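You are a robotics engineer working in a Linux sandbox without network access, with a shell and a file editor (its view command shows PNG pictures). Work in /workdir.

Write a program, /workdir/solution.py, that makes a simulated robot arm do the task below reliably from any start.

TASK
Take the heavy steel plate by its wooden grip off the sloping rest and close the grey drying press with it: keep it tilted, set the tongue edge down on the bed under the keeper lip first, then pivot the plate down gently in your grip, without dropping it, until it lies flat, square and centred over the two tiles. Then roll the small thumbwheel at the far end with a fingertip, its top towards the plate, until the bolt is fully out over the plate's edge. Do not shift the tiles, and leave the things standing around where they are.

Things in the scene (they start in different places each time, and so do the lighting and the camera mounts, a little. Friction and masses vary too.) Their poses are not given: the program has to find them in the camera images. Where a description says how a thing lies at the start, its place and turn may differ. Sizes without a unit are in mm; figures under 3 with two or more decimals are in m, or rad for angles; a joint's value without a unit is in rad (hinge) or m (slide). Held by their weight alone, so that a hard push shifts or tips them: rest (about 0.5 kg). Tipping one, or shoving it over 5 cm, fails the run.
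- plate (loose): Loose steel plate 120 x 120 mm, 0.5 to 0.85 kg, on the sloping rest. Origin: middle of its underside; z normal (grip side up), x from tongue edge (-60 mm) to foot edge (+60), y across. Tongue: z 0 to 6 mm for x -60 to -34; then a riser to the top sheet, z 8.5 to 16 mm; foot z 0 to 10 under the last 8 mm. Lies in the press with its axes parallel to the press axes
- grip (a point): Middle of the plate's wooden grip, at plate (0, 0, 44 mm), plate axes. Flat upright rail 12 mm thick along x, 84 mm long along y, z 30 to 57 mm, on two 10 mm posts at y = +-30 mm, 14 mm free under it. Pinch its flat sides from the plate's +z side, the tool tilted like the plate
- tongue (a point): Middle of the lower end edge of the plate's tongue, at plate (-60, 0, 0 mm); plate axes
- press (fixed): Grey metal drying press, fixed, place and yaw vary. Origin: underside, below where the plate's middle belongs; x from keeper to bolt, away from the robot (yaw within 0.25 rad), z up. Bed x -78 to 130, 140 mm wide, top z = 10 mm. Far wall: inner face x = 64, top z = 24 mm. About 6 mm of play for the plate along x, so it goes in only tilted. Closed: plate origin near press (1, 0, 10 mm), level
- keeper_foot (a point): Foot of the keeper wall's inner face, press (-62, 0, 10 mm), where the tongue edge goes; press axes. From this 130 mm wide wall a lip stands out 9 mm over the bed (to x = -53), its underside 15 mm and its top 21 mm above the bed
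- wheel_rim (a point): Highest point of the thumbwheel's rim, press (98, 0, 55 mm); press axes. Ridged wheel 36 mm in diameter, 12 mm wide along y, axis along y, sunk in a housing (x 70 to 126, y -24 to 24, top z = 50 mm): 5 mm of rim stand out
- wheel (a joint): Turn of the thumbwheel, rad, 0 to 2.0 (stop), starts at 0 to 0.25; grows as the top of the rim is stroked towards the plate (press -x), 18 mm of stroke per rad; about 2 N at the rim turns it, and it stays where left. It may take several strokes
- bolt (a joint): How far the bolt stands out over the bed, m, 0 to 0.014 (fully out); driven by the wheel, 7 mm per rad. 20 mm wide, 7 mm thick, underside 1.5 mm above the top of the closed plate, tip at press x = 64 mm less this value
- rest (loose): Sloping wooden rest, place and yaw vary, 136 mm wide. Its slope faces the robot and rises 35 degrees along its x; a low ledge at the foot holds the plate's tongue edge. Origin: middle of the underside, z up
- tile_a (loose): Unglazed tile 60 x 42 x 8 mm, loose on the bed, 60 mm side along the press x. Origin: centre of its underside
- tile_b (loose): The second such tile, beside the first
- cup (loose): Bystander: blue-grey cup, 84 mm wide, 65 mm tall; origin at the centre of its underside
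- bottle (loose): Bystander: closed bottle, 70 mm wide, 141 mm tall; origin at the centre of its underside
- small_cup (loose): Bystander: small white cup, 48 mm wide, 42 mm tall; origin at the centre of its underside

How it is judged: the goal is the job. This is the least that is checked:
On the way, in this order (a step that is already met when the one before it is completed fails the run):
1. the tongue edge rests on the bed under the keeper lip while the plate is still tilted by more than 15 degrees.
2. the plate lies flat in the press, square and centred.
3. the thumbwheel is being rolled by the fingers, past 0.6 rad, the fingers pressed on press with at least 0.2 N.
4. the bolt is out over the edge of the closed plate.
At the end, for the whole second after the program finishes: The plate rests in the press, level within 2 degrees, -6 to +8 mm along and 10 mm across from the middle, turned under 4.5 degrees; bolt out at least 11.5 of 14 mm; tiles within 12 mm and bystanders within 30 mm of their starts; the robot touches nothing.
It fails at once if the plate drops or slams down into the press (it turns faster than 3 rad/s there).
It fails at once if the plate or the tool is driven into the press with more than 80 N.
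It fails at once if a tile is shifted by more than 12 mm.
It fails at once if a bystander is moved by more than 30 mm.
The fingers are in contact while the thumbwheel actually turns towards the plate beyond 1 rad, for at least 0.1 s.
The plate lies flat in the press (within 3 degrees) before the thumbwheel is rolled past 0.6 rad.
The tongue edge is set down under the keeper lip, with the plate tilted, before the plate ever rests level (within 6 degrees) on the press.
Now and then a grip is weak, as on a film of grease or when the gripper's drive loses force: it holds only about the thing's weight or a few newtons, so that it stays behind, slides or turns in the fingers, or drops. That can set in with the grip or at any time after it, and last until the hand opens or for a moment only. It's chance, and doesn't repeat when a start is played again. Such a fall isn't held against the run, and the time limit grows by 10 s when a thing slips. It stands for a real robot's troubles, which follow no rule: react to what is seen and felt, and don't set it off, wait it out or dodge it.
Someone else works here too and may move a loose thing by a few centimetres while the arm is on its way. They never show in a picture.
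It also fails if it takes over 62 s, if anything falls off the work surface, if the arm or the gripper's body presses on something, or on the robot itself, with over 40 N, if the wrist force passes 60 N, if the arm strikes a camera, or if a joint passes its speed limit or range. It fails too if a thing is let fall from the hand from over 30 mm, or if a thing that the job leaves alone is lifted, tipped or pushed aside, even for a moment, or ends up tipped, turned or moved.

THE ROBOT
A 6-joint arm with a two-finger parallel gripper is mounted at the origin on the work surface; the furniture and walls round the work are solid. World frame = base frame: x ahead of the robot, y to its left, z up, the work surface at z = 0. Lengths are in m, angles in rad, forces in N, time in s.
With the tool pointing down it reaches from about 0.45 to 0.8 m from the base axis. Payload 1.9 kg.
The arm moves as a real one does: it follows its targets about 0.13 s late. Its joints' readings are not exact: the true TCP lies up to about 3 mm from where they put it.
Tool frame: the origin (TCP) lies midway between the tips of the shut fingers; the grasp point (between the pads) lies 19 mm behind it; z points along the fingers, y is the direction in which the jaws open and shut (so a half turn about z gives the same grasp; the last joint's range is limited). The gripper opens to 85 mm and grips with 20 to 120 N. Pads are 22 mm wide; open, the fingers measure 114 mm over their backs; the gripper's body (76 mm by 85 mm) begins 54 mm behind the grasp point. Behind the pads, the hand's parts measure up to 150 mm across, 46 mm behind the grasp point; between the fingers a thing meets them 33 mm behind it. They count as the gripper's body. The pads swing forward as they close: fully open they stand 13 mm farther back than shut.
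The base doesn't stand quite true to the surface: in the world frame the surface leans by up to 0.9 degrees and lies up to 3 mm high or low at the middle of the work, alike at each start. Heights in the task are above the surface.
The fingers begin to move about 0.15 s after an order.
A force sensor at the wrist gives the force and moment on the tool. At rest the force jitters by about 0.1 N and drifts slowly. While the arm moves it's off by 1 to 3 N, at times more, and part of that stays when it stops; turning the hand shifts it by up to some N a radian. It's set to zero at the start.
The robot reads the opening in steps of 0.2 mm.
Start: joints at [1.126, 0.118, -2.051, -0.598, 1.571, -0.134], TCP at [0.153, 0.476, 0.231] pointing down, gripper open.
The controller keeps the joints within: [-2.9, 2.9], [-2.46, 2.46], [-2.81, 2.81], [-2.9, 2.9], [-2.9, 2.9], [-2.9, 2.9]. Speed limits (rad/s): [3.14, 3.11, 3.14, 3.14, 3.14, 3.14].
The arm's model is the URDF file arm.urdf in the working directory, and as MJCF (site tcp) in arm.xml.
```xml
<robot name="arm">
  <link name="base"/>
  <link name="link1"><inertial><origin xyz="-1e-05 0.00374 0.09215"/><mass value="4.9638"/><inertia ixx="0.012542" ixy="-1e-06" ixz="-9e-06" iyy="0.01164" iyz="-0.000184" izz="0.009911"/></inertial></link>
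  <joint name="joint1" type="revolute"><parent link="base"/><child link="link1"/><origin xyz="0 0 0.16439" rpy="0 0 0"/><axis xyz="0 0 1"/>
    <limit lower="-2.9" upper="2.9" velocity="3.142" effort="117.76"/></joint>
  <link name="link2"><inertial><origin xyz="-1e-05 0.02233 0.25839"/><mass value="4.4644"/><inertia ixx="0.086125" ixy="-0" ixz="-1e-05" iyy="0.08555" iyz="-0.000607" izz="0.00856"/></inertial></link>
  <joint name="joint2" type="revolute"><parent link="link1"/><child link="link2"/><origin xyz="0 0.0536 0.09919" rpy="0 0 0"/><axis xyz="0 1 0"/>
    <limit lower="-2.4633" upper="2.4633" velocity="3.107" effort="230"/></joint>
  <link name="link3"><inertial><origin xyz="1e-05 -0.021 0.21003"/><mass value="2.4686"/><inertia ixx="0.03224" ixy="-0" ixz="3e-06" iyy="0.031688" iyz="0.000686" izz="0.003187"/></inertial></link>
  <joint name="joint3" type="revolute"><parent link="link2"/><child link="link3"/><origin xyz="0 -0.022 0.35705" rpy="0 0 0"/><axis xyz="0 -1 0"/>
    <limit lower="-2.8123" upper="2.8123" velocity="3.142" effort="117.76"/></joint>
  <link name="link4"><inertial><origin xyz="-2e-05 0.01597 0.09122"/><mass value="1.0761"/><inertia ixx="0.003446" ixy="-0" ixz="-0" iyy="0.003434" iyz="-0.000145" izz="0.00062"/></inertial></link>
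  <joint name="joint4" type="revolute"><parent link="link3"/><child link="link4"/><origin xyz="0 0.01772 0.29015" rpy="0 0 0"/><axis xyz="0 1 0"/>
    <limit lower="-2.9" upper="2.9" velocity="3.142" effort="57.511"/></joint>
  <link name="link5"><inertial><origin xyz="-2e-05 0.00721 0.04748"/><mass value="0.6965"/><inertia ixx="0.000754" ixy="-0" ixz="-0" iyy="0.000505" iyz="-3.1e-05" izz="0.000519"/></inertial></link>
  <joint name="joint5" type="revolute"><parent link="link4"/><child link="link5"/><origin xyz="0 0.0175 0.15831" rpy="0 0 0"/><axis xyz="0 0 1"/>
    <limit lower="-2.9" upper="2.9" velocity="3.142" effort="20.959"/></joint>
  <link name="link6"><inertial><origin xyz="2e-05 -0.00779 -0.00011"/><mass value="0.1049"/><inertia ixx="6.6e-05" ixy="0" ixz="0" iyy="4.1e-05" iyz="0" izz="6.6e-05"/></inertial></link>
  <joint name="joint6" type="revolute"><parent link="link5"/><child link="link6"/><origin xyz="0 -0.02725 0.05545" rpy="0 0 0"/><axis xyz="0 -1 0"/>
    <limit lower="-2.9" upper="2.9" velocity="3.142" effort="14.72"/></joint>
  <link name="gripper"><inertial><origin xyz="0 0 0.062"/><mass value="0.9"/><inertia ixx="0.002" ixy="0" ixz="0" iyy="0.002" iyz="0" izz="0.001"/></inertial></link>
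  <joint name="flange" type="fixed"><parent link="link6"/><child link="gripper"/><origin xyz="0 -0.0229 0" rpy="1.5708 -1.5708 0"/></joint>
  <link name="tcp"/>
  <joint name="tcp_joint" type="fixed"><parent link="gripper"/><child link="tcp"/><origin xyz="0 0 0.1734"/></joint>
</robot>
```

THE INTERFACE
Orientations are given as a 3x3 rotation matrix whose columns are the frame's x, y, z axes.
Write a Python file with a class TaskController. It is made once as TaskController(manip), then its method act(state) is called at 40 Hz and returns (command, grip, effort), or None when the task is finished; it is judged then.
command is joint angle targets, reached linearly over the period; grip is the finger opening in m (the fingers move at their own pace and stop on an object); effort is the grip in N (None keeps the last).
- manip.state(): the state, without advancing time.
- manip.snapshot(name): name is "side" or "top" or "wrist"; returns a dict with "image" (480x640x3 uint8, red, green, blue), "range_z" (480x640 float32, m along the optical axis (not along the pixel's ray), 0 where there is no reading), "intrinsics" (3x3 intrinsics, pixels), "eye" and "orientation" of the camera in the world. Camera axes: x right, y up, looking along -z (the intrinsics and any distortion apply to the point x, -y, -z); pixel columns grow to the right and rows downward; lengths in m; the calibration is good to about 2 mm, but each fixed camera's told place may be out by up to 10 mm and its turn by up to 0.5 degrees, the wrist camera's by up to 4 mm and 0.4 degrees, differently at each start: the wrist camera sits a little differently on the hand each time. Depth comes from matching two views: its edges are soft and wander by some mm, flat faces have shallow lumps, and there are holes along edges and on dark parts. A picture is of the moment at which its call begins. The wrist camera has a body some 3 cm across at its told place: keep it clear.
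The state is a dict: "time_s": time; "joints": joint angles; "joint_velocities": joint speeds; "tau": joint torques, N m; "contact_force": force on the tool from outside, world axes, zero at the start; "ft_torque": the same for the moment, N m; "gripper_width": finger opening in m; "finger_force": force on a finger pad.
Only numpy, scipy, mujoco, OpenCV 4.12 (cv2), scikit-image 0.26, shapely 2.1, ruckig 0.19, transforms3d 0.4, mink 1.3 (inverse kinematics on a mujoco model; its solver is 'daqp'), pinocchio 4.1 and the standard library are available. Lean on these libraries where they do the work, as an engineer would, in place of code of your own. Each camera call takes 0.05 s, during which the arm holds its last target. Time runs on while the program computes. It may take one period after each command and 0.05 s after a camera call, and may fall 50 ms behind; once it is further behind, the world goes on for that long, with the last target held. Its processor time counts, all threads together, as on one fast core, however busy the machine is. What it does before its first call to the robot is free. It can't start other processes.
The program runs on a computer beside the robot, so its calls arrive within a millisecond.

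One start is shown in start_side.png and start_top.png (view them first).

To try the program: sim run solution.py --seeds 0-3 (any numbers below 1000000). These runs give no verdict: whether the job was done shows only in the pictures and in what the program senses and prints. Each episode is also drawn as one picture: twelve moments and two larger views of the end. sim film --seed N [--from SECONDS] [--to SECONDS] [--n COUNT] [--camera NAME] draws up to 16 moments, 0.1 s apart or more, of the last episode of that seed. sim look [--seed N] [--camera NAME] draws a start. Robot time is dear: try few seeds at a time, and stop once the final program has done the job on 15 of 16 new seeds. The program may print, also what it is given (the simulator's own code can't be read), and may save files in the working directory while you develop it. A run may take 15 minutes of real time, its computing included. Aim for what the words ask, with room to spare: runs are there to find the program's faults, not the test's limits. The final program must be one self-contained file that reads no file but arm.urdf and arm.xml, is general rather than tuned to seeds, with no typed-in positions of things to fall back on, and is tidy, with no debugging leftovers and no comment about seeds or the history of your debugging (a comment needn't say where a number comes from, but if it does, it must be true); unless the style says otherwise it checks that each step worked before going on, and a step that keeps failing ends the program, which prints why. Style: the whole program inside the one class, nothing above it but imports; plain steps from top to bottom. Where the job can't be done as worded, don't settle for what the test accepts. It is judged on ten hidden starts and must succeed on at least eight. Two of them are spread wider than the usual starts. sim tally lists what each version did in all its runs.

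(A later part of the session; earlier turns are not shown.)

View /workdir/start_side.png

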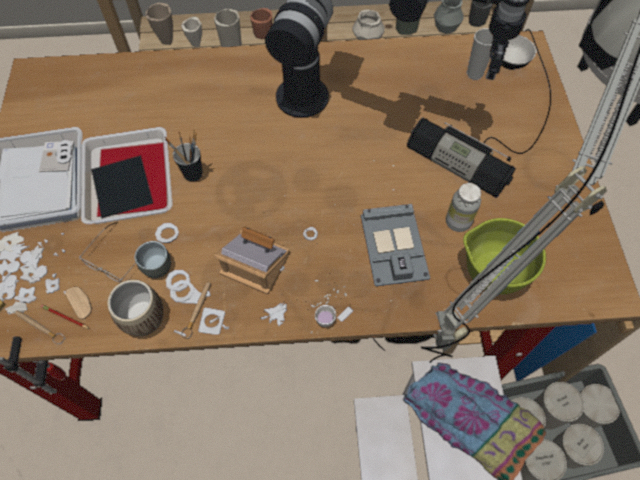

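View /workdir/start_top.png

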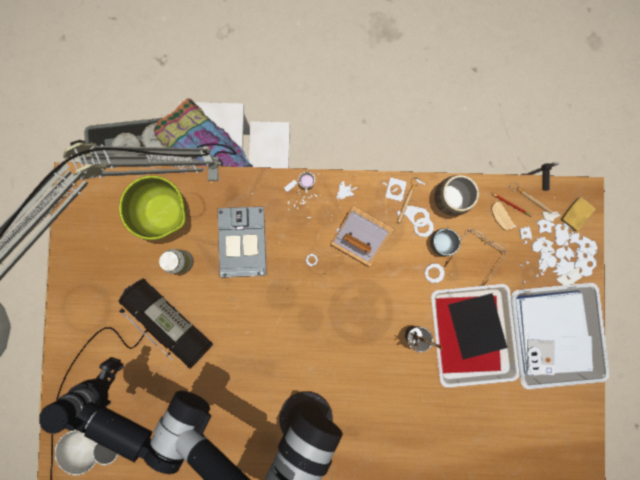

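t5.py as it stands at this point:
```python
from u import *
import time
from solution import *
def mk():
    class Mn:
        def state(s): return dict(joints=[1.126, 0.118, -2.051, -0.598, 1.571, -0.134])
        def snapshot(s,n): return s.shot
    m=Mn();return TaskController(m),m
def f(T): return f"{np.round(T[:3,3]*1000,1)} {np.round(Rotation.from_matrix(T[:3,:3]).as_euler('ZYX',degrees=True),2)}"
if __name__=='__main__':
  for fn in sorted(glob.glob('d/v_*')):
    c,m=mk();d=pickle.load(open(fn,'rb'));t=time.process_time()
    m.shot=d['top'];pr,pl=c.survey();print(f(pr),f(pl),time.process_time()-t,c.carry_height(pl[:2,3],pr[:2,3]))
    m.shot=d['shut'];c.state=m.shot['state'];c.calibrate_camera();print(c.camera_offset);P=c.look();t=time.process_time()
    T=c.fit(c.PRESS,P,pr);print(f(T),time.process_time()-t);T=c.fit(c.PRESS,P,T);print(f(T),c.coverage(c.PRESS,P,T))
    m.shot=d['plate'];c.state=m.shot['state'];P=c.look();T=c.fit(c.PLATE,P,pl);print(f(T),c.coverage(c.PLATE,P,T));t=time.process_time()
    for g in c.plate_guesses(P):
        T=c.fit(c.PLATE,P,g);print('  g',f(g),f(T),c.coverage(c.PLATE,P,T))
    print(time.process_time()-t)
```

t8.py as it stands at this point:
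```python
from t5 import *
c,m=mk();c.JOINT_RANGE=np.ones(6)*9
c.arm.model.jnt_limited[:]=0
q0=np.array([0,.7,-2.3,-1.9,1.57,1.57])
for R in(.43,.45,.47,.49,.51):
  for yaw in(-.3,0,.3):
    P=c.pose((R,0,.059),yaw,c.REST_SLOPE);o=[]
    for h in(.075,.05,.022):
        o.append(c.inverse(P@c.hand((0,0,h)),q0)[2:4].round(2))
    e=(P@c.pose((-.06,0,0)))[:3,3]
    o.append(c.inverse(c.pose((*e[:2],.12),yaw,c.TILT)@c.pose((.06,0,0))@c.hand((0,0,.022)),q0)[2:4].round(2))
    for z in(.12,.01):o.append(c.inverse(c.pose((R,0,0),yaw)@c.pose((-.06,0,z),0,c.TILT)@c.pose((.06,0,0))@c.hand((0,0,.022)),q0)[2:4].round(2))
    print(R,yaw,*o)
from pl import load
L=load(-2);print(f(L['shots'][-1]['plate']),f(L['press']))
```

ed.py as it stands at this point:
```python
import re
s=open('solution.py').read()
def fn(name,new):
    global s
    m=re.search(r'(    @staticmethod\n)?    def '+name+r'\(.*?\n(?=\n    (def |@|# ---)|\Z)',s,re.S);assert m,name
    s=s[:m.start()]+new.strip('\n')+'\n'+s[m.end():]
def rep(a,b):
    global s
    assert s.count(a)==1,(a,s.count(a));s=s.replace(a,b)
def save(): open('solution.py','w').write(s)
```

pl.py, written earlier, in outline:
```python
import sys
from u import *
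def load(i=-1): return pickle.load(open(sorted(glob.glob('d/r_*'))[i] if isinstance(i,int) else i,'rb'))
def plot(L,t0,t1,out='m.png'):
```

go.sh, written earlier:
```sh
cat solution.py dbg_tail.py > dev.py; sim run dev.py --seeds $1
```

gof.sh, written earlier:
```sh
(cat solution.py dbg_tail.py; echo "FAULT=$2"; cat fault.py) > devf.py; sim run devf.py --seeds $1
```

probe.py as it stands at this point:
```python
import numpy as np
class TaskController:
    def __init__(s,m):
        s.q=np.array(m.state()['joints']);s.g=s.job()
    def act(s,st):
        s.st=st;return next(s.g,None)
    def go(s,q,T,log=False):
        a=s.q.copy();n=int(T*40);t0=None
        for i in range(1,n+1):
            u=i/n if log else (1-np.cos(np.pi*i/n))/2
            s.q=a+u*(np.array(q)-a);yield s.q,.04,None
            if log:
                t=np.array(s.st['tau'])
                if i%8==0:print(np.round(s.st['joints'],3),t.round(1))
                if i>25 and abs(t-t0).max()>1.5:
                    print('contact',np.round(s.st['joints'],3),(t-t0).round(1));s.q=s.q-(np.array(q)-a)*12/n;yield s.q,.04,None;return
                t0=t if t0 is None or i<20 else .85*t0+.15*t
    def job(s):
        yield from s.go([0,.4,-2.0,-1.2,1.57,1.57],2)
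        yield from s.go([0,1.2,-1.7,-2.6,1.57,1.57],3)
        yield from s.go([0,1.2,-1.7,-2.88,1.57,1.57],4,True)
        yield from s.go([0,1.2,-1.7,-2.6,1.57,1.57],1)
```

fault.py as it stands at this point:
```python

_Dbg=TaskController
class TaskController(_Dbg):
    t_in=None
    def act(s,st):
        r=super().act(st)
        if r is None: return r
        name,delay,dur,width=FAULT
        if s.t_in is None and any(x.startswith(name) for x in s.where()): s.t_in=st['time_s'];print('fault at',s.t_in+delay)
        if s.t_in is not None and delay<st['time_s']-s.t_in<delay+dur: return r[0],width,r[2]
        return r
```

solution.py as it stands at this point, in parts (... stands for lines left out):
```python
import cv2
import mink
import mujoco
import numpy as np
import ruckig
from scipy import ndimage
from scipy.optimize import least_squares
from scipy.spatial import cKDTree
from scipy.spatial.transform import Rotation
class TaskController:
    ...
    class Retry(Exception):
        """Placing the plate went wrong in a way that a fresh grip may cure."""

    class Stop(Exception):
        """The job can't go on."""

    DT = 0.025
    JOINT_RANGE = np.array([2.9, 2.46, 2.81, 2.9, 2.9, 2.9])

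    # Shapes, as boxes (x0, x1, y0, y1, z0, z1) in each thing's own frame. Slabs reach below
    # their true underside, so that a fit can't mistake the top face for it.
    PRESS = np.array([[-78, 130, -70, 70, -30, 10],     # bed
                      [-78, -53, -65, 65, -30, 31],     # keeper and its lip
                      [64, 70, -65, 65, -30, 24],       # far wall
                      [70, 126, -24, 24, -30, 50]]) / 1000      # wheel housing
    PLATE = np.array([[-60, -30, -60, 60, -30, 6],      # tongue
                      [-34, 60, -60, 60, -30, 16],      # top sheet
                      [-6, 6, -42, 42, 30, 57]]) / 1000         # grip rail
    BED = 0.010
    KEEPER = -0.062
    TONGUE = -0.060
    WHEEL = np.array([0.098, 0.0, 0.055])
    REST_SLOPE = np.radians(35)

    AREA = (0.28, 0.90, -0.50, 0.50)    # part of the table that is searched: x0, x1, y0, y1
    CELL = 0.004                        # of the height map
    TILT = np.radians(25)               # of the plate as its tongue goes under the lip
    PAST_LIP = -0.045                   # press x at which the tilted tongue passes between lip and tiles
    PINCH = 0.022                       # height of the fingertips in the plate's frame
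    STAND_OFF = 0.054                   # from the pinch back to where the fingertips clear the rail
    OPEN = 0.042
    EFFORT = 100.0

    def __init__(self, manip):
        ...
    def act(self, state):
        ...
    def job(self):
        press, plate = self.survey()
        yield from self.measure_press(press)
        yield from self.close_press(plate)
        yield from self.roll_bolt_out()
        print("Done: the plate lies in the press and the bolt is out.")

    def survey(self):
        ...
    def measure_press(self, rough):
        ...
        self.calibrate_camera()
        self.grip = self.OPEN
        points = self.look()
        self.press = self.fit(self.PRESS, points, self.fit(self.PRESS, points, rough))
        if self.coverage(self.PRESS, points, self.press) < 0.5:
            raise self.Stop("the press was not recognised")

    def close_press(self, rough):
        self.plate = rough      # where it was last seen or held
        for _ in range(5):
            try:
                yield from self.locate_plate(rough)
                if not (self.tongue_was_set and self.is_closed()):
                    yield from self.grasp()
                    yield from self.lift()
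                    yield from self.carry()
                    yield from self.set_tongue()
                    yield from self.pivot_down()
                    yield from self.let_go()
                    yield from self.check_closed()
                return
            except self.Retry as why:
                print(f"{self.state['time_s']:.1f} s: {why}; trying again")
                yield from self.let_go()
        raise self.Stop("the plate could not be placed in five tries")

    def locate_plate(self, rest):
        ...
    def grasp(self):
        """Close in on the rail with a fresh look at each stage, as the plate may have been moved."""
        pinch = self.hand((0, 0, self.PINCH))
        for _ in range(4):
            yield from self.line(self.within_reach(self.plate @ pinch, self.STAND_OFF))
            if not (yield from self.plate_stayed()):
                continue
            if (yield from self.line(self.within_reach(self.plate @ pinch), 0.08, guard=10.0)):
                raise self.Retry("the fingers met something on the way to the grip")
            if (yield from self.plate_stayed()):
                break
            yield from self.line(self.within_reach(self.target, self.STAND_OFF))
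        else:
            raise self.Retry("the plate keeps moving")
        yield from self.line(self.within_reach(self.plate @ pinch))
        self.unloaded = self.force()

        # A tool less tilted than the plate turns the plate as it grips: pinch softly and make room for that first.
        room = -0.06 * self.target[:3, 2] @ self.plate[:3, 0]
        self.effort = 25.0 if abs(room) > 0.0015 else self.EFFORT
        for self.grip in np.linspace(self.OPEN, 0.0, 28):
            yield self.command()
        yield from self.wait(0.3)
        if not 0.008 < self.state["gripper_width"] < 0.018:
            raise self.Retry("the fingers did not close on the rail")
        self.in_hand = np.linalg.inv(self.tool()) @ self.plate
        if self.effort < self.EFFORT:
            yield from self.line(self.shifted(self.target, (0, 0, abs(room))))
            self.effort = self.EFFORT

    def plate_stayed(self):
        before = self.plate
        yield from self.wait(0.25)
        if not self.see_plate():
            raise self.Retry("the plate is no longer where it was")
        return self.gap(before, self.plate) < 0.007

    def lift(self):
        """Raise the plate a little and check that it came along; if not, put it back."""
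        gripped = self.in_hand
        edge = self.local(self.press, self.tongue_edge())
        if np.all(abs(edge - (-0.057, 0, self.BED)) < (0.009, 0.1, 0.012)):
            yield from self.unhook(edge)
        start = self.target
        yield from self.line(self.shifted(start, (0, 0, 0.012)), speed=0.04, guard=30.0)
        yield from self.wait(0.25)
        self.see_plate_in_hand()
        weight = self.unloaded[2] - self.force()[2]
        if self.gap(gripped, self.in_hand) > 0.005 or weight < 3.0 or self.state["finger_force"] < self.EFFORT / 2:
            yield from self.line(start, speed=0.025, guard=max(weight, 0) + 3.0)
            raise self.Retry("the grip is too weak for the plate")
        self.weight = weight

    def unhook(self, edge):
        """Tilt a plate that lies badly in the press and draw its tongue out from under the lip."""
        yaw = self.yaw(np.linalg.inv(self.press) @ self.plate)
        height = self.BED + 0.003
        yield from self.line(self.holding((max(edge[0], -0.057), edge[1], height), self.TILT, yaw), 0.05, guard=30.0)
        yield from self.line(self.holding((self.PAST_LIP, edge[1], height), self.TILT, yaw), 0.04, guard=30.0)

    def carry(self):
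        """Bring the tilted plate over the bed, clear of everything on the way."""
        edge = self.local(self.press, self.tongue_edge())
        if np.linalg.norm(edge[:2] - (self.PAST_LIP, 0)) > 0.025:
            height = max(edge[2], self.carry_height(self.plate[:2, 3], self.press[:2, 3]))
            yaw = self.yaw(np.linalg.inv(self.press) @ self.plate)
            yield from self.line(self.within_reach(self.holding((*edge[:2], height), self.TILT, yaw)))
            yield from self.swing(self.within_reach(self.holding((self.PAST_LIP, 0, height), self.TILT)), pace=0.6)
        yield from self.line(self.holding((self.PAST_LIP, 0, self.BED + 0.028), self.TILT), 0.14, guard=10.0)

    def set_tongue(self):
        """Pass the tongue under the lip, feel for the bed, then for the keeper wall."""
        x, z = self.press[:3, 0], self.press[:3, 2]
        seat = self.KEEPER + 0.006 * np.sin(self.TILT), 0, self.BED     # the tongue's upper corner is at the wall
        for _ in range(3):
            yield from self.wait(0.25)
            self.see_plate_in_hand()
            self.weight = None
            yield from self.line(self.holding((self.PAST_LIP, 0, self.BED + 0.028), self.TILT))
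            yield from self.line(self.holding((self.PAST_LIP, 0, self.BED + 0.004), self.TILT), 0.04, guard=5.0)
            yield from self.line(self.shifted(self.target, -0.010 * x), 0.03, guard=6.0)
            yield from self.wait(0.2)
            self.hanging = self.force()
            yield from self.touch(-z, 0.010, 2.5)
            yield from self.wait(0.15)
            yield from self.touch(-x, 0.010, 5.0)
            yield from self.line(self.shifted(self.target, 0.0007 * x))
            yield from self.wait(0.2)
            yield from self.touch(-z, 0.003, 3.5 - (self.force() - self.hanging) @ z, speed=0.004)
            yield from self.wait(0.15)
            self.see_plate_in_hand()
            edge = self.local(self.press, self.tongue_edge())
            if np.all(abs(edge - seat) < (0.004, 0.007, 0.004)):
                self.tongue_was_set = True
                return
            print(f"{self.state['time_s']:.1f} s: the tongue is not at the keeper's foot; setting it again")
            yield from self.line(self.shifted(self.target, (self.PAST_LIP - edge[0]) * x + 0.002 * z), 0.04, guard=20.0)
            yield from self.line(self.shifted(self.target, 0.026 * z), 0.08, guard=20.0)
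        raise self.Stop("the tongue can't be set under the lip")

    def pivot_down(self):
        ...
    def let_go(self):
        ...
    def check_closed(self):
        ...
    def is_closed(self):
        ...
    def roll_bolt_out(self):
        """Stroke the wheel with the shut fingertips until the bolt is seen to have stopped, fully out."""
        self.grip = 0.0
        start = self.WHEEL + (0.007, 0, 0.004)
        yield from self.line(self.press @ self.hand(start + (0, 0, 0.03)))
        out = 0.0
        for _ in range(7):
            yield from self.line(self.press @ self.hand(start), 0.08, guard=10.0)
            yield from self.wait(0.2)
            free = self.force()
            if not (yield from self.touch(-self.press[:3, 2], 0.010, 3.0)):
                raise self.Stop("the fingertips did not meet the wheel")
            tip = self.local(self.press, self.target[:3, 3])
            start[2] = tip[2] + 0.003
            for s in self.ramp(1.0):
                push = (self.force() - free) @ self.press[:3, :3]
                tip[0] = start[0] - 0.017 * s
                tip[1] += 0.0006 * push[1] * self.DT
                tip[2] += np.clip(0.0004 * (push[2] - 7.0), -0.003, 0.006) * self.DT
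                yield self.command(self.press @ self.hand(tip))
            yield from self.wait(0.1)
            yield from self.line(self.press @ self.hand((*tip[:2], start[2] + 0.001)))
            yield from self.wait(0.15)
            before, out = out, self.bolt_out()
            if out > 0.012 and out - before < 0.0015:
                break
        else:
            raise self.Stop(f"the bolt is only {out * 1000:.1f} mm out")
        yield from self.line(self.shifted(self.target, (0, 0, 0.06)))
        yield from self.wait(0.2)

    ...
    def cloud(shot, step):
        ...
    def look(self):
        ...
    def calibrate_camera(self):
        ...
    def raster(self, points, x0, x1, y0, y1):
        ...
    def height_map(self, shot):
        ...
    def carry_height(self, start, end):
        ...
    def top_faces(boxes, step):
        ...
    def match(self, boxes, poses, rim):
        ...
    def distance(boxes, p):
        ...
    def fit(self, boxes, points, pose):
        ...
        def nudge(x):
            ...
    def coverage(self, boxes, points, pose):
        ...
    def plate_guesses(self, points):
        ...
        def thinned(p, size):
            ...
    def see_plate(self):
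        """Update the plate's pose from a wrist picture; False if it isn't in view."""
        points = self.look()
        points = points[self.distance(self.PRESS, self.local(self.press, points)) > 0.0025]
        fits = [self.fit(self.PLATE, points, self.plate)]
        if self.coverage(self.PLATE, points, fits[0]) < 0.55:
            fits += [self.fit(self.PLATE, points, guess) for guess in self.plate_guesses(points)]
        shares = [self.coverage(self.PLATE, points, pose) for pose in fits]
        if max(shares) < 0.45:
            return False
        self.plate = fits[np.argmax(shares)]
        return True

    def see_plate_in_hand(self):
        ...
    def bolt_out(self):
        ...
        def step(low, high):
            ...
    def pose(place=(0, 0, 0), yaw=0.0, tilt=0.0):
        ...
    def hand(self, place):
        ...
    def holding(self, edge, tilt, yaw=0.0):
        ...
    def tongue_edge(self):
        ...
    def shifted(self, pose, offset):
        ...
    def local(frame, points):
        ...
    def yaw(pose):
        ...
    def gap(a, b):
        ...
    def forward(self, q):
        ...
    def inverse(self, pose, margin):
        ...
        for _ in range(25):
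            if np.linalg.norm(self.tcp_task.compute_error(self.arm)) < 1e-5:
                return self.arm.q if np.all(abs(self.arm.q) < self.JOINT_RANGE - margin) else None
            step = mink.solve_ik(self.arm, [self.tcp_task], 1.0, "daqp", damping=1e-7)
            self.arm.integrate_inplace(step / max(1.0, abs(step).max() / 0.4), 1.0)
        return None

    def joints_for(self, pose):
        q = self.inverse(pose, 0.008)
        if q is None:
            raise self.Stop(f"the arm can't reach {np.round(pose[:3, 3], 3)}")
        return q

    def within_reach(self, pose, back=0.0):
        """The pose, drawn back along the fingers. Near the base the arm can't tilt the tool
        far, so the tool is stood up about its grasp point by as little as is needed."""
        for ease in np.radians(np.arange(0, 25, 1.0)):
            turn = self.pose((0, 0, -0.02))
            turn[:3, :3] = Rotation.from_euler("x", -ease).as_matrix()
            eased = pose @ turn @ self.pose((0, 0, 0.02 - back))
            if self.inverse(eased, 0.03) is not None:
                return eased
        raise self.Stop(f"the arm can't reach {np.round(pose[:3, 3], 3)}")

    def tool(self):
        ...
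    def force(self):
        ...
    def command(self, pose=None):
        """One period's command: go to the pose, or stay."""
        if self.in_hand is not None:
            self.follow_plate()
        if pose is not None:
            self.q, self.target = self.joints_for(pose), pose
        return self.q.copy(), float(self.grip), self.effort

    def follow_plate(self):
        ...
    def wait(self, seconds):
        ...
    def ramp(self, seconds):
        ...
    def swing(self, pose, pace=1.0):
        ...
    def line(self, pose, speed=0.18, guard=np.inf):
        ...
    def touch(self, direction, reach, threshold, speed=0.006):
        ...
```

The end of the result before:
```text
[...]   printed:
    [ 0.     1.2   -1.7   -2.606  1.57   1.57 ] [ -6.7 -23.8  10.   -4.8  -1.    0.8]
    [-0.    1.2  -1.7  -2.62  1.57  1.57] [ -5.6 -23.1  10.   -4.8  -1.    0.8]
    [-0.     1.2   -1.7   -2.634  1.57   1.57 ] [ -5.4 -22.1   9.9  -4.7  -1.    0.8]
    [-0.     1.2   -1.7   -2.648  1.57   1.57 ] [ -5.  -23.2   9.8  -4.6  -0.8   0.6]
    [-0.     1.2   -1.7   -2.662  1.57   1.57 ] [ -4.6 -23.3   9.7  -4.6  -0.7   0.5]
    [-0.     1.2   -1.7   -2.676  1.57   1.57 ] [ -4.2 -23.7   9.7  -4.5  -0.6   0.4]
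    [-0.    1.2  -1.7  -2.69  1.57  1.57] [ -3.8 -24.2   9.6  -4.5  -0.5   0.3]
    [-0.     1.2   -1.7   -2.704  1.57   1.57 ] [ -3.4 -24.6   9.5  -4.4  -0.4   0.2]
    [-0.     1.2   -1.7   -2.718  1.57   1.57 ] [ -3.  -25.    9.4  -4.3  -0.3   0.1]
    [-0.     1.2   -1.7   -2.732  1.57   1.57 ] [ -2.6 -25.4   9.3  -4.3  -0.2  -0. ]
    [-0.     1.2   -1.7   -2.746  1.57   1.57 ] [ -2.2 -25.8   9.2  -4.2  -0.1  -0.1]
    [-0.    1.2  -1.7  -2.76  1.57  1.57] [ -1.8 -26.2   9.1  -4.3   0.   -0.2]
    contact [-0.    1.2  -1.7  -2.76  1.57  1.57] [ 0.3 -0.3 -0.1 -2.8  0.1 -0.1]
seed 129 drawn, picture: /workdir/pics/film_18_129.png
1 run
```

```bash
cd /workdir; python - <<'E'
s=open('probe.py').read()
s=s[:s.index("        yield from s.go([0,1.2,-1.7,-2.6,1.57,1.57],3)")].replace("if i%8==0:print(np.round(s.st['joints'],3),t.round(1))","pass")+'''        for q5,q6,T in((1.05,2.3,3),(2.1,.9,2.5)):
            yield from s.go([0,1.2,-1.7,-2.58,q5,q6],T)
            yield from s.go([0,1.2,-1.7,-2.8,q5,q6],3.2,True)
            yield from s.go([0,1.2,-1.7,-2.55,q5,q6],.6)
'''
open('probe.py','w').write(s)
E
sim run probe.py --seeds 129
cat > t8.py <<'E'
from t5 import *
c,m=mk();c.JOINT_RANGE=np.array([2.9,2.46,2.81,2.73,2.9,2.9]);c.q=np.array([0,.7,-2.3,-1.9,1.57,1.57])
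for R in(.43,.45,.47,.49,.51):
  for yaw in(-.3,0,.3):
    P=c.pose((R,0,.059),yaw,c.REST_SLOPE);o=[]
    for lean in(-15,0,15):
      for b in(0,.054):
        Ln=np.eye(4);Ln[:3,:3]=Rotation.from_euler('y',lean,degrees=True).as_matrix()
        T=c.within_reach(P@c.hand((0,0,.042))@Ln@c.pose((0,0,.02)),b);o.append(round(np.degrees(np.arcsin(-T[:3,2]@P[:3,0]))))
    print(R,yaw,o)
E
python t8.py
```

```text
seed 129: ran (16.35 s)
  peaks (forces smoothed over 0.04 s; joint_speed as a share of its limit): {'wrist_N': 0.91, 'joint_speed': 0.42}
  printed:
    contact [-0.     1.2   -1.7   -2.785  1.05   2.3  ] [ 0.3 -0.3 -0.3 -2.7  0.1 -0. ]
seed 129 drawn, picture: /workdir/pics/film_19_129.png
1 run
0.43 -0.3 [15, 24, 13, 21, 6, 11]
0.43 0 [15, 20, 14, 22, 13, 20]
0.43 0.3 [8, 12, 11, 21, 17, 24]
0.45 -0.3 [12, 19, 9, 14, 2, 1]
0.45 0 [7, 15, 10, 17, 10, 12]
0.45 0.3 [0, 7, 8, 16, 13, 18]
0.47 -0.3 [9, 11, 6, 6, 0, 0]
0.47 0 [4, 9, 7, 7, 7, 6]
0.47 0.3 [0, 0, 4, 7, 10, 10]
0.49 -0.3 [6, 6, 3, 3, 0, 0]
0.49 0 [1, 1, 4, 5, 3, 4]
0.49 0.3 [0, 0, 1, 2, 7, 7]
0.51 -0.3 [3, 4, 0, 0, 0, 0]
0.51 0 [0, 0, 1, 2, 0, 1]
0.51 0.3 [0, 0, 0, 0, 3, 5]
```

```bash
cd /workdir; cat > e4.py <<'E'
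import ed
from ed import *
rep("np.array([2.9, 2.46, 2.81, 2.9, 2.9, 2.9])","np.array([2.9, 2.46, 2.81, 2.74, 2.9, 2.9])     # joint 4: the wrist meets the forearm at 2.76")
rep("    TILT = np.radians(25)               # of the plate as its tongue goes under the lip\n","    TILTS = np.radians(np.arange(25, 17, -1))   # of the plate as its tongue goes under the lip, best first\n")
ed.s=ed.s.replace("self.TILT)","self.tilt)").replace("self.TILT,","self.tilt,")
rep('''        yield from self.close_press(plate)
''','''        self.tilt = self.choose_tilt()
        yield from self.close_press(plate)
''')
rep('''    def close_press(''','''    def choose_tilt(self):
        """The best tilt that the arm can reach at the keeper."""
        for tilt in self.TILTS:
            tool = self.press @ self.pose((self.KEEPER, 0, self.BED), 0, tilt) @ self.hand((-self.TONGUE, 0, self.PINCH + 0.005))
            if all(self.inverse(self.shifted(tool, (0, 0, up)), 0.03) is not None for up in (0, 0.03)):
                return tilt
        raise self.Stop("the press is too near to set the tongue down tilted")

    def close_press(''')
rep("room = -0.06 * self","room = -0.075 * self")
rep("self.effort = 25.0 if abs(room) > 0.0015","self.effort = 20.0 if abs(room) > 0.002")
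rep("np.arange(0, 25, 1.0)","np.arange(0, 30, 1.0)")
save()
E
python e4.py; cat > dry.py <<'E'
from t5 import *
import sys,io,contextlib
class Dry(TaskController):
    def survey(s): return s.PR,s.PL
    def calibrate_camera(s): pass
    def look(s): return None
    def fit(s,*a): return s.PR
    def coverage(s,*a): return 1
    def carry_height(s,*a): return .12
    def see_plate(s): return True
    def see_plate_in_hand(s): s.in_hand=np.linalg.inv(s.hand((0,0,s.PINCH)));s.plate=s.tool()@s.in_hand
    def force(s): return np.array([0,0,-7. if s.in_hand is not None else 0])
    def bolt_out(s): return .014
    def is_closed(s): return True
    def touch(s,d,r,t,speed=0):
        yield from s.line(s.shifted(s.target,d*(.004 if r>.005 else 0)));return True
rng=np.random.default_rng(int(sys.argv[1]));bad=0
for i in range(40):
    class Mn:
        def state(s): return dict(joints=[1.126, 0.118, -2.051, -0.598, 1.571, -0.134])
    c=Dry(Mn());sg=rng.choice([-1,1]);lo=.43
    def pl(s):
        R=rng.choice([rng.uniform(lo,.5),rng.uniform(.5,.73)]);a=s*rng.uniform(.15,.55);return R,(R*np.cos(a),R*np.sin(a))
    R1,p1=pl(sg);R2,p2=pl(-sg);y1,y2=rng.uniform(-.35,.35),rng.uniform(-.8,.8)
    c.PR=c.pose((*p1,0),y1);c.PL=c.pose((*p2,.059),y2,.61);Q=[c.q];o=io.StringIO();X=[]
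    with contextlib.redirect_stdout(o):
      while True:
        g=c.steps;w=[]
        while g is not None and g.gi_frame is not None: w.append(g.gi_code.co_name);g=g.gi_yieldfrom
        r=c.act(dict(joints=Q[-1],time_s=len(Q)*.025,gripper_width=max(c.grip,.011),finger_force=99))
        if r is None:break
        Q.append(r[0]);p,_=fk(r[0]);j=D.body('link4').xpos;X.append([np.hypot(*j[:2]),j[2]])
    Q=np.array(Q);X=np.array(X);v=abs(np.diff(Q,axis=0)).max()/.025
    if 'Done' not in o.getvalue() or v>2 or X[:,0].min()<.13: print(f'press {R1:.3f} {y1-np.arctan2(p1[1],p1[0]):.2f} rest {R2:.3f} {y2-np.arctan2(p2[1],p2[0]):.2f} v {v:.2f} j4 {X[X[:,0].argmin()]} t {len(Q)*.025:.1f}',o.getvalue().strip()[:60],w,Q[-1].round(2))
E
export OPENBLAS_NUM_THREADS=1; for i in 1 2 3 4; do python dry.py $i > dry$i.txt 2>&1 & done; wait; cat dry?.txt
```

```text
Traceback (most recent call last):
  File "/workdir/dry.py", line 33, in <module>
    Q=np.array(Q);X=np.array(X);v=abs(np.diff(Q,axis=0)).max()/.025
                                  ~~~~~~~~~~~~~~~~~~~~~~~~~~^^
ValueError: zero-size array to reduction operation maximum which has no identity
Traceback (most recent call last):
  File "/workdir/dry.py", line 33, in <module>
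    Q=np.array(Q);X=np.array(X);v=abs(np.diff(Q,axis=0)).max()/.025
                                  ~~~~~~~~~~~~~~~~~~~~~~~~~~^^
ValueError: zero-size array to reduction operation maximum which has no identity
Traceback (most recent call last):
  File "/workdir/dry.py", line 33, in <module>
    Q=np.array(Q);X=np.array(X);v=abs(np.diff(Q,axis=0)).max()/.025
                                  ~~~~~~~~~~~~~~~~~~~~~~~~~~^^
ValueError: zero-size array to reduction operation maximum which has no identity
Traceback (most recent call last):
  File "/workdir/dry.py", line 33, in <module>
    Q=np.array(Q);X=np.array(X);v=abs(np.diff(Q,axis=0)).max()/.025
                                  ~~~~~~~~~~~~~~~~~~~~~~~~~~^^
ValueError: zero-size array to reduction operation maximum which has no identity
```

```bash
cd /workdir; sed -i 's/    Q=np.array(Q);X=np.array(X);v=/    if len(Q)<2: print("first view",R1,p1,y1,o.getvalue());continue\n    Q=np.array(Q);X=np.array(X);v=/' dry.py; export OPENBLAS_NUM_THREADS=1; for i in 1 2 3 4; do python dry.py $i > dry$i.txt 2>&1 & done; wait; cat dry?.txt
```

```text
first view 0.4978947789251293 (np.float64(0.4587085044332469), np.float64(0.19361229000638694)) -0.322284986335058 Stopped: the arm can't reach [0.49  0.225 0.19 ]

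press 0.609 -0.41 rest 0.430 0.03 v 1.80 j4 [0.1339 0.2144] t 8.8 Stopped: the arm can't reach [ 0.366 -0.193  0.106] ['job', 'close_press', 'carry', 'line'] [-0.7   0.94 -2.8  -2.54  1.66  1.35]
first view 0.4877841469375489 (np.float64(0.4692305308036705), np.float64(0.1332519529511592)) -0.3459227834244133 Stopped: the arm can't reach [0.502 0.164 0.19 ]

press 0.456 0.46 rest 0.433 0.23 v 1.22 j4 [0.1336 0.21  ] t 8.8 Stopped: the arm can't reach [0.405 0.103 0.109] ['job', 'close_press', 'carry', 'line'] [-0.02  0.93 -2.8  -2.53  1.77  1.1 ]
first view 0.46606087125127127 (np.float64(0.438743021155001), np.float64(-0.15721735622785543)) -0.32412821139951226 Stopped: the arm can't reach [ 0.47  -0.126  0.19 ]

first view 0.6584762415441707 (np.float64(0.6134286923622717), np.float64(0.23936624671170845)) -0.3410182345287282 Stopped: the arm can't reach [0.646 0.27  0.19 ]

first view 0.6903173968849579 (np.float64(0.6800150113602906), np.float64(0.1188178975015473)) -0.3156906273058355 Stopped: the arm can't reach [0.711 0.151 0.19 ]

first view 0.49178848569898903 (np.float64(0.44589377525210594), np.float64(0.2074479593959149)) -0.347769260567318 Stopped: the arm can't reach [0.478 0.238 0.19 ]

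press 0.719 0.09 rest 0.711 -0.69 v 1.00 j4 [0.2861 0.4548] t 4.1 Stopped: the press is too near to set the tongue down tilted ['job', 'measure_press', 'wait'] [-0.24  1.81  1.17  0.93  1.57  1.44]
first view 0.7218022758056843 (np.float64(0.6668433124296865), np.float64(0.27625807142248104)) -0.3121343694903243 Stopped: the arm can't reach [0.698 0.308 0.19 ]

first view 0.4590615229018347 (np.float64(0.4020060957276933), np.float64(0.2216496803668537)) -0.3128792275991047 Stopped: the arm can't reach [0.433 0.254 0.19 ]

first view 0.43137077324529377 (np.float64(0.3814600710560189), np.float64(0.20141737313394711)) -0.32379731031465375 Stopped: the arm can't reach [0.413 0.233 0.19 ]

first view 0.45282850952337605 (np.float64(0.4175584358919692), np.float64(0.1752101927760325)) -0.3139009509868725 Stopped: the arm can't reach [0.449 0.207 0.19 ]
```

```bash
cd /workdir; cat > e5.py <<'E'
import ed
from ed import *
fn('inverse','''
    def inverse(self, pose, margin, start=None):
        """Joint angles for a tool pose, at least the margin inside their ranges; None if there are none."""
        if start is None:       # elbow up, facing the place, the last joint turned about right
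            bearing = np.arctan2(pose[1, 3], pose[0, 3])
            twist = (bearing - np.arctan2(pose[1, 0], pose[0, 0]) + np.pi) % (2 * np.pi) - np.pi
            start = np.array([bearing, 0.7, -2.1, -1.5, np.pi / 2, np.clip(twist, -2.8, 2.8)])
        self.arm.update(start)
        self.tcp_task.set_target(mink.SE3.from_matrix(pose))
        for _ in range(20):
            if np.linalg.norm(self.tcp_task.compute_error(self.arm)) < 1e-5:
                q = self.arm.q
                return q if np.all(abs(q) < self.JOINT_RANGE - margin) and q[2] < -0.3 else None
            step = mink.solve_ik(self.arm, [self.tcp_task], 1.0, "daqp", damping=1e-7)
            self.arm.integrate_inplace(step / max(1.0, abs(step).max() / 0.4), 1.0)
        return None
''')
fn('joints_for','''
    def joints_for(self, pose, start=None):
        q = self.inverse(pose, 0.008, start)
        if q is None:
            raise self.Stop(f"the arm can't reach {np.round(pose[:3, 3], 3)}")
        return q
''')
rep("self.joints_for(pose), pose","self.joints_for(pose, self.q), pose")
rep("self.inverse(eased, 0.03)","self.inverse(eased, self.JOINT_ROOM)")
rep("up)), 0.03)","up)), self.JOINT_ROOM)")
rep("\n\n    # Shapes","\n    JOINT_ROOM = np.array([0.05, 0.05, 0.07, 0.03, 0.05, 0.05])   # kept free at the ends of moves\n\n    # Shapes")
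save()
E
python e5.py;  export OPENBLAS_NUM_THREADS=1; for i in 1 2 3 4; do python dry.py $i > dry$i.txt 2>&1 & done; wait; cat dry?.txt;  sh gof.sh 5 "('lift',0,1.0,.018)"; sh go.sh 126
```

```text
press 0.434 -0.01 rest 0.446 -0.35 v 1.80 j4 [0.2422 0.4136] t 2.0 Stopped: the press is too near to set the tongue down tilted ['job', 'measure_press', 'wait'] [ 0.27  0.09 -2.27 -0.79  1.57  1.52]
press 0.430 -0.08 rest 0.705 -0.41 v 1.80 j4 [0.2412 0.4136] t 2.0 Stopped: the press is too near to set the tongue down tilted ['job', 'measure_press', 'wait'] [ 0.21  0.09 -2.27 -0.79  1.57  1.59]
seed 5: ran (46.73 s, 1.82 s of it while the program computed)
  peaks (forces smoothed over 0.04 s; joint_speed as a share of its limit): {'wrist_N': 16.96, 'joint_speed': 0.57}
  printed:
    4.3 locate_plate [0.78, 0.78] inpress [  74.9 -326.6   58.9] [ -5.91 -34.87  -0.19] inhand [  -9.   -25.4 -103.2] [  4.51 -20.05   1.03] F [ 0.  -0.6 -0.1] ff 0
    6.4 plate_stayed [0.83, 0.83] inpress [  75.8 -326.2   60. ] [ -6.25 -34.9   -0.04] inhand [  4.2   0.8 -54. ] [-0.31 -4.95  0.07] F [ 0.2 -0.4 -0.1] ff 0
    7.9 plate_stayed [0.62, 0.62] inpress [  75.5 -326.5   59.9] [ -5.99 -34.87  -0.27] inhand [ 2.1 -0.3 -0.4] [ 0.2  -3.85 -0.1 ] F [-0.  -0.3 -0.1] ff 0
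    fault at 9.3583
    10.1 see_plate_in [0.64, 0.64] inpress [  71.9 -326.    67.3] [ -6.24 -27.55  -0.26] inhand [-5.   0.  -6.5] [-0.19  3.3  -0.11] F [-0.8 -0.4 -4.8] ff 2
    10.7 s: the grip is too weak for the plate; trying again
    13.7 locate_plate [0.79, 0.79] inpress [  77.6 -326.6   58.9] [ -6.12 -34.88  -0.27] inhand [   1.1  -19.6 -104.6] [  0.27 -20.15  -0.29] F [ 0.1 -0.6 -0.2] ff 0
    15.7 plate_stayed [0.83, 0.83] inpress [  78.  -326.9   59.8] [-6.680e+00 -3.488e+01  2.000e-02] inhand [  3.2  -0.9 -53.6] [-0.55 -4.85  0.04] F [ 0.2 -0.7 -0.3] ff 0
    17.2 plate_stayed [0.61, 0.61] inpress [  77.9 -326.8   59.8] [ -6.26 -34.82  -0.3 ] inhand [ 2.6 -0.  -0.1] [ 0.34 -3.89 -0.13] F [ 0.  -0.6  0. ] ff 0
    19.4 see_plate_in [0.6, 0.6] inpress [  76.  -326.6   75.9] [ -6.45 -31.9   -0.18] inhand [ 0.8  0.1 -0. ] [-0.15 -1.07  0.04] F [ 0.  -0.4 -5.7] ff 98
    23.7 see_plate_in [0.6, 0.6] inpress [ 9.5 -0.1 64. ] [  0.17 -25.03  -0.1 ] inhand [ 0.7  0.1 -0.1] [ 0.03 -1.07  0.01] F [-0.3 -0.7 -6. ] ff 98
    27.8 see_plate_in [0.54, 0.54, 0.32, 0.54] inpress [-3.7 -0.2 36.9] [ 6.000e-02 -2.541e+01 -2.000e-02] inhand [ 0.9  0.  -0. ] [ 0.12 -1.29  0.01] F [ 8.8  0.4 -0.7] ff 99
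    33.4 check_closed [0.79, 0.79] inpress [ 3.5  0.1 10.5] [-0.39  0.01  0.02] inhand [  2.4   0.8 -51.3] [-0.28 -1.39  0.08] F [ 0.1 -0.7 -0.2] ff 0
    37.0 bolt 7.7
    39.4 bolt 12.5
    42.1 bolt 14.6
    44.6 bolt 14.1
    Done: the plate lies in the press and the bolt is out.
    d/r_1799215473325139541.pkl cam -0.0004
seed 5 drawn, picture: /workdir/pics/film_20_5.png
1 run
seed 126: ran (35.7 s, 1.23 s of it while the program computed)
  peaks (forces smoothed over 0.04 s; joint_speed as a share of its limit): {'wrist_N': 20.6, 'joint_speed': 0.4}
  printed:
    4.5 locate_plate [0.78, 0.78] inpress [ 87.7 335.9  60. ] [  2.08 -34.73  -0.14] inhand [-11.8 -17.7 -99.3] [  6.85 -19.89   1.75] F [-0.  -0.   0.2] ff 0
    6.7 plate_stayed [0.85, 0.85] inpress [ 87.8 336.1  60.1] [  1.88 -34.91  -0.32] inhand [  1.8  -0.6 -54.2] [-0.23 -2.19 -0.28] F [-0.1 -0.1  0.1] ff 0
    8.2 plate_stayed [0.69, 0.69] inpress [ 87.6 336.3  59.9] [  2.08 -34.86  -0.36] inhand [-0.1  1.  -0.5] [ 0.24 -0.85  0.12] F [-0.3 -0.2 -0.1] ff 0
    10.2 see_plate_in [0.65, 0.65] inpress [ 86.1 336.7  70.2] [  2.2  -33.76  -0.37] inhand [-0.9  0.5 -0.2] [0.1  0.03 0.06] F [-0.2 -0.  -8.4] ff 98
    14.7 see_plate_in [0.65, 0.65] inpress [ 9.4  0.5 63.9] [ 7.000e-02 -2.498e+01 -1.000e-02] inhand [-0.7  0.5 -0.2] [0.15 0.02 0.04] F [ 0.  -0.1 -7.9] ff 97
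    19.1 see_plate_in [0.58, 0.58] inpress [-4.9 -0.2 35.4] [  0.26 -25.35  -0.27] inhand [-0.8  0.3 -0.2] [ 0.33 -0.16 -0.13] F [ 7.2 -0.1 -2.2] ff 98
    24.4 check_closed [0.83, 0.83] inpress [ 2.  -0.8  9.7] [-0.23  0.02 -0.05] inhand [  0.4  -0.9 -51.7] [ 0.12 -0.23 -0.23] F [-0.  -0.1 -0.3] ff 0
    28.5 bolt 8.1
    31.0 bolt 13.9
    33.6 bolt 14.2
    Done: the plate lies in the press and the bolt is out.
    d/r_1799215522192689604.pkl cam 0.0025
seed 126 drawn, picture: /workdir/pics/film_21_126.png
1 run
```

```bash
cd /workdir; cat > e6.py <<'E'
import ed
from ed import *
fn('lift','''
    def lift(self):
        """Raise the plate a little, then to carrying height, checking each time that the grip holds."""
        lay, gripped = self.lay, self.in_hand
        edge = self.local(self.press, self.tongue_edge())
        yaw = self.yaw(np.linalg.inv(self.press) @ lay)
        height = max(edge[2] + 0.012, self.carry_height(lay[:2, 3], self.press[:2, 3]))
        yield from self.line(self.shifted(self.target, (0, 0, 0.012)), 0.04, guard=30.0)
        yield from self.check_grip(gripped)
        yield from self.line(self.within_reach(self.holding((*edge[:2], height), self.tilt, yaw)))
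        yield from self.check_grip(gripped)
        yield from self.swing(self.within_reach(self.holding((self.PAST_LIP, 0, height), self.tilt)), pace=0.6)

    def check_grip(self, gripped):
        """If the plate has slid or the grip feels weak, put it back where it lay, to be gripped afresh."""
        yield from self.wait(0.25)
        weight = self.unloaded[2] - self.force()[2]
        self.see_plate_in_hand()
        if self.gap(gripped, self.in_hand) < 0.005 and weight > 3.0 and self.state["finger_force"] > self.EFFORT / 2:
            self.weight = weight
            return
        self.weight = None
        back = self.lay @ np.linalg.inv(self.in_hand)
        if self.plate[2, 3] > self.lay[2, 3] + 0.025:
            yield from self.line(self.within_reach(self.shifted(back, (0, 0, 0.02))), guard=10.0)
        yield from self.line(self.within_reach(back), 0.03, guard=max(weight, 0) + 3.0)
        raise self.Retry("the grip is too weak for the plate")
''')
rep("def lift(self):\n        \"\"\"Raise the plate a little, then to carrying height, checking each time that the grip holds.",
    "def carry(self):\n        \"\"\"Raise the plate a little, then clear of everything, checking the grip each time; take it over the bed.")
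rep("        lay, gripped = self.lay, self.in_hand\n","        gripped = self.in_hand\n")
rep("@ lay)","@ self.lay)");rep("(lay[:2, 3]","(self.lay[:2, 3]")
i=ed.s.index("    def unhook(");j=ed.s.index("    def set_tongue(")
ed.s=ed.s[:i]+'''    def raise_from_press(self):
        """Tilt a plate that lies badly in the press, drawing its tongue out if it is under the lip."""
        edge = self.local(self.press, self.tongue_edge())
        yaw = self.yaw(np.linalg.inv(self.press) @ self.plate)
        if edge[2] < self.BED + 0.012 and edge[0] < self.PAST_LIP:
            for x in (max(edge[0], -0.057), self.PAST_LIP):
                yield from self.line(self.holding((x, edge[1], self.BED + 0.003), self.tilt, yaw), 0.05, guard=30.0)
        else:
            yield from self.line(self.shifted(self.target, (0, 0, 0.015)), 0.04, guard=30.0)

'''+ed.s[j:]
rep('''                    yield from self.lift()
                    yield from self.carry()
''','''                    if np.linalg.norm(self.plate[:2, 3] - self.press[:2, 3]) < 0.03:
                        yield from self.raise_from_press()
                    else:
                        yield from self.carry()
''')
rep('''        self.unloaded = self.force()
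''','''        self.lay, self.unloaded = self.plate, self.force()
''')
rep('''        for _ in range(3):
            yield from self.wait(0.25)
            self.see_plate_in_hand()
            self.weight = None
            yield from self.line(self.holding((self.PAST_LIP, 0, self.BED + 0.028), self.tilt))
''','''        over_bed = self.PAST_LIP, 0, self.BED + 0.028
        for _ in range(3):
            yield from self.line(self.holding(over_bed, self.tilt), 0.14, guard=10.0)
            yield from self.wait(0.25)
            self.see_plate_in_hand()
            self.weight = None
            yield from self.line(self.holding(over_bed, self.tilt))
''')
rep('''            yield from self.line(self.shifted(self.target, 0.026 * z), 0.08, guard=20.0)
''','')
rep("if out > 0.012 and","if out > 0.0128 and")
rep("fits[0]) < 0.55:","fits[0]) < 0.52:")
save()
E
python e6.py; cat > t10.py <<'E'
from t5 import *
from pl import load
import sys
for fn in sorted(glob.glob('d/r_*'))[-int(sys.argv[1]):]:
    L=load(fn);c,m=mk()
    t=[r['time_s'] for r in L['rows'] if any('check_closed' in w for w in r['w'])]
    if not t: continue
    s=min(L['shots'],key=lambda s:abs(s['t']-t[-1]));m.shot=s;c.state=dict(joints=s['joints']);c.camera_offset=s['off'];P=c.look()
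    pl=s['plate'];pr=L['press']
    for _ in range(2):
        pl=c.fit(c.PLATE,P[c.distance(c.PRESS,c.local(pr,P))>.0025],pl)
        q=c.local(pl,P);pr=c.fit(c.PRESS,P[~((abs(q[:,0]-.003)<.056)&(abs(q[:,1])<.061))],pr)
    print(f(np.linalg.inv(pr)@pl),'  press shift',f(np.linalg.inv(L['press'])@pr))
E
python t10.py 12
sh gof.sh 2 "('swing',0,0,.02)" >/dev/null 2>&1 & 
wait; sed -i "s/any(x.startswith(name) for x in s.where())/all(any(x.startswith(n) for x in s.where()) for n in name.split('+'))/" fault.py; sh gof.sh 2 "('carry+swing',.9,.3,.02)"; sh gof.sh 3 "('set_tongue',2.6,.4,.025)"
```

```text
[ 1.3 -0.6 10.1] [0.16 0.06 0.05]   press shift [-0.6  0.4  0.4] [ 0.13  0.   -0.05]
[ 2.1  1.4 10. ] [-0.51 -0.02 -0.01]   press shift [-0.5 -0.8  0. ] [-0.01  0.04  0.04]
[ 1.9  0.5 10. ] [0.26 0.06 0.04]   press shift [ 0.5  0.6 -0. ] [-0.13  0.   -0.03]
[ 1.9 -1.  10. ] [0.01 0.03 0.05]   press shift [-0.2  0.2  0. ] [-0.27 -0.   -0.07]
[ 3.4  1.2 10. ] [ 0.15 -0.03 -0.03]   press shift [-0.7 -0.1 -0.1] [-0.    0.    0.09]
[-1.1 -0.3 10. ] [ 0.27 -0.04 -0.04]   press shift [-0.2  0.4  0.8] [-0.22  0.03  0.1 ]
[ 3.  -2.2 10. ] [ 0.07 -0.02 -0.03]   press shift [-0.2 -0.   0.2] [-0.24 -0.   -0.01]
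[ 3.   0.2 10. ] [-0.43 -0.02 -0.11]   press shift [ 0.4 -0.2  0.5] [0.08 0.03 0.12]
[ 1.9 -1.8  9.9] [-0.11  0.01 -0.09]   press shift [ 0.2  1.  -0.2] [-0.09  0.01  0.05]
seed 2: ran (45.27 s, 1.99 s of it while the program computed)
  peaks (forces smoothed over 0.04 s; joint_speed as a share of its limit): {'wrist_N': 14.43, 'joint_speed': 0.37}
  printed:
    4.6 locate_plate [0.76, 0.76] inpress [-52.4 447.4  57.9] [  3.13 -34.85  -0.22] inhand [ -16.6  -25.4 -100.6] [  0.33 -19.8   -0.21] F [-0.1 -0.   0.2] ff 0
    6.2 plate_stayed [0.87, 0.87] inpress [-52.5 447.5  57.8] [  2.89 -34.82  -0.15] inhand [ -0.1   0.2 -54. ] [-0.12  0.   -0.06] F [-0.1 -0.1 -0.1] ff 0
    7.7 plate_stayed [0.7, 0.7] inpress [-52.3 447.7  58. ] [ 2.630e+00 -3.488e+01  1.000e-02] inhand [ 0.2  0.1 -0.1] [-0.21 -0.05  0.01] F [-0.3 -0.1 -0.2] ff 0
    9.7 see_plate_in [0.67, 0.67] inpress [-53.  447.7  69. ] [ 2.540e+00 -3.466e+01 -1.000e-02] inhand [-0.9  0.1 -0.3] [-0.03  0.2  -0.09] F [-0.1 -0.1 -7. ] ff 99
    11.0 see_plate_in [0.67, 0.67] inpress [-48.2 447.5 140.9] [ 2.440e+00 -2.489e+01  2.000e-02] inhand [-0.9  0.1 -0.3] [-0.22  0.24 -0.09] F [-0.2 -0.3 -7.3] ff 98
    fault at 11.9083
    12.5 s: the plate fell out of the hand; trying again
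    14.8 locate_plate [0.0, 0.0, 0.53, 0.92] inpress [ 44.3 244.5   0. ] [-15.34   0.    -0.09] inhand [   4.1  -60.1 -165.7] [-17.28  14.3   -4.54] F [-0.2 -0.  -0.2] ff 0
    16.5 plate_stayed [0.88, 0.88] inpress [ 44.6 245.    0. ] [-15.28  -0.03   0.06] inhand [  0.4   0.5 -54. ] [ 0.03 -0.02  0.16] F [-0.3  0.1 -0.2] ff 0
    17.9 plate_stayed [0.69, 0.69] inpress [4.490e+01 2.449e+02 1.000e-01] [-1.555e+01  1.000e-02  9.000e-02] inhand [ 0.3  0.1 -0. ] [-0.23  0.04  0.03] F [-0.4  0.1  0. ] ff 0
    19.9 see_plate_in [0.67, 0.67] inpress [ 45.  245.3  12.1] [-15.75   0.07   0.15] inhand [-0.3  0.2 -0. ] [-0.2   0.08  0.04] F [ 0.   0.2 -7.5] ff 97
    21.5 see_plate_in [0.67, 0.67] inpress [ 39.1 245.4 134.8] [-15.32 -24.81  -0.11] inhand [-1.   0.2 -0. ] [0.12 0.16 0.04] F [-0.3 -0.1 -7.2] ff 97
    24.2 see_plate_in [0.67, 0.67] inpress [ 9.4  0.2 63.9] [ -0.36 -24.96   0.09] inhand [-0.7  0.2 -0. ] [-0.22  0.2  -0.02] F [ 0.1  0.1 -6.8] ff 98
    28.6 see_plate_in [0.6, 0.6] inpress [-4.7 -0.  35.9] [  0.05 -25.4   -0.03] inhand [-0.6  0.   0. ] [-0.19 -0.04 -0.05] F [ 9.4 -2.1 -2.1] ff 98
    34.0 check_closed [0.83, 0.83] inpress [ 2.5  1.7 10. ] [0.07 0.02 0.01] inhand [  1.1  -0.4 -50.9] [-0.14 -0.13 -0.07] F [-0.3 -0.1 -0.2] ff 0
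    38.0 bolt 7.7
    40.4 bolt 13.8
    43.2 bolt 14.3
    Done: the plate lies in the press and the bolt is out.
    d/r_1799215676808964904.pkl cam 0.0004
seed 2 drawn, picture: /workdir/pics/film_23_2.png
1 run
seed 3: ran (46.97 s, 2.02 s of it while the program computed)
  peaks (forces smoothed over 0.04 s; joint_speed as a share of its limit): {'wrist_N': 22.44, 'joint_speed': 0.57}
  printed:
    4.2 locate_plate [0.76, 0.76] inpress [  29.4 -364.2   59.5] [  7.89 -34.79  -0.27] inhand [-11.   -8.3 -99. ] [  1.63 -20.2    0.56] F [-0.  -0.1 -0.2] ff 0
    5.8 plate_stayed [0.87, 0.87] inpress [  28.1 -364.5   59.4] [  7.91 -34.87  -0.42] inhand [ -2.4   0.1 -54.3] [-0.06  0.01 -0.06] F [ 0.  -0.2 -0.2] ff 0
    7.3 plate_stayed [0.68, 0.68] inpress [  28.1 -364.5   59.2] [  7.89 -34.86  -0.41] inhand [-0.2 -0.  -0.2] [-0.03  0.02 -0.  ] F [-0.2 -0.4 -0.4] ff 0
    9.2 see_plate_in [0.65, 0.65] inpress [  27.7 -364.8   70.5] [  7.96 -34.85  -0.44] inhand [-0.7  0.  -0.3] [ 0.04 -0.01  0.09] F [-0.5 -0.2 -6.3] ff 97
    10.6 see_plate_in [0.65, 0.65] inpress [  32.1 -363.3  143.3] [  7.74 -24.94   0.04] inhand [-0.8  0.  -0.3] [ 0.17 -0.01  0.05] F [-0.4 -0.2 -6.2] ff 97
    fault at 15.275
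    13.8 see_plate_in [0.65, 0.65] inpress [ 9.  -0.2 63.1] [ -0.19 -24.96   0.06] inhand [-0.7  0.1 -0.4] [-0.01 -0.02  0.05] F [-0.3 -0.5 -6. ] ff 97
    16.0 s: the plate fell out of the hand; trying again
    18.6 locate_plate [0.08, 0.08, 0.89, 0.57, 0.89, 0.58] inpress [ 4.2  0.6 10.3] [ 0.06  0.05 -0.17] inhand [ -16.8  -19.  -145.1] [ 0.08 14.53  0.17] F [ 0.1 -0.4 -0.6] ff 0
    20.2 plate_stayed [0.83, 0.83] inpress [ 3.6  0.4 10.1] [ 0.    0.   -0.04] inhand [ -0.5  -0.8 -54.7] [-0.09  0.    0.12] F [-0.3 -0.3 -0.4] ff 0
    21.7 plate_stayed [0.65, 0.65] inpress [ 3.3  0.3 10.1] [-0.06 -0.01  0.01] inhand [-0.4 -0.1 -0.2] [-0.08  0.01  0.04] F [-0.  -0.2 -0.2] ff 0
    25.1 see_plate_in [0.64, 0.64] inpress [ 9.4  1.  63.9] [ -0.1  -25.22   0.07] inhand [-0.6  0.1 -0.3] [-0.17 -0.04 -0.02] F [-0.1  0.2 -6.4] ff 98
    29.8 see_plate_in [0.58, 0.58] inpress [-6.5 -0.3 35.8] [  0.17 -25.36  -0.14] inhand [-0.6  0.1 -0.3] [ 0.02 -0.27 -0.07] F [ 8.4  1.6 -1.3] ff 98
    35.2 check_closed [0.83, 0.83] inpress [ 1.6 -1.  10.1] [-0.19  0.06 -0.02] inhand [  1.4   0.3 -51.3] [-0.15 -0.32 -0.07] F [-0.1 -0.4 -0.5] ff 0
    39.6 bolt 8.6
    42.1 bolt 13.4
    44.8 bolt 14.6
    Done: the plate lies in the press and the bolt is out.
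    d/r_1799215733867337655.pkl cam 0.0007
seed 3 drawn, picture: /workdir/pics/film_24_3.png
1 run
```

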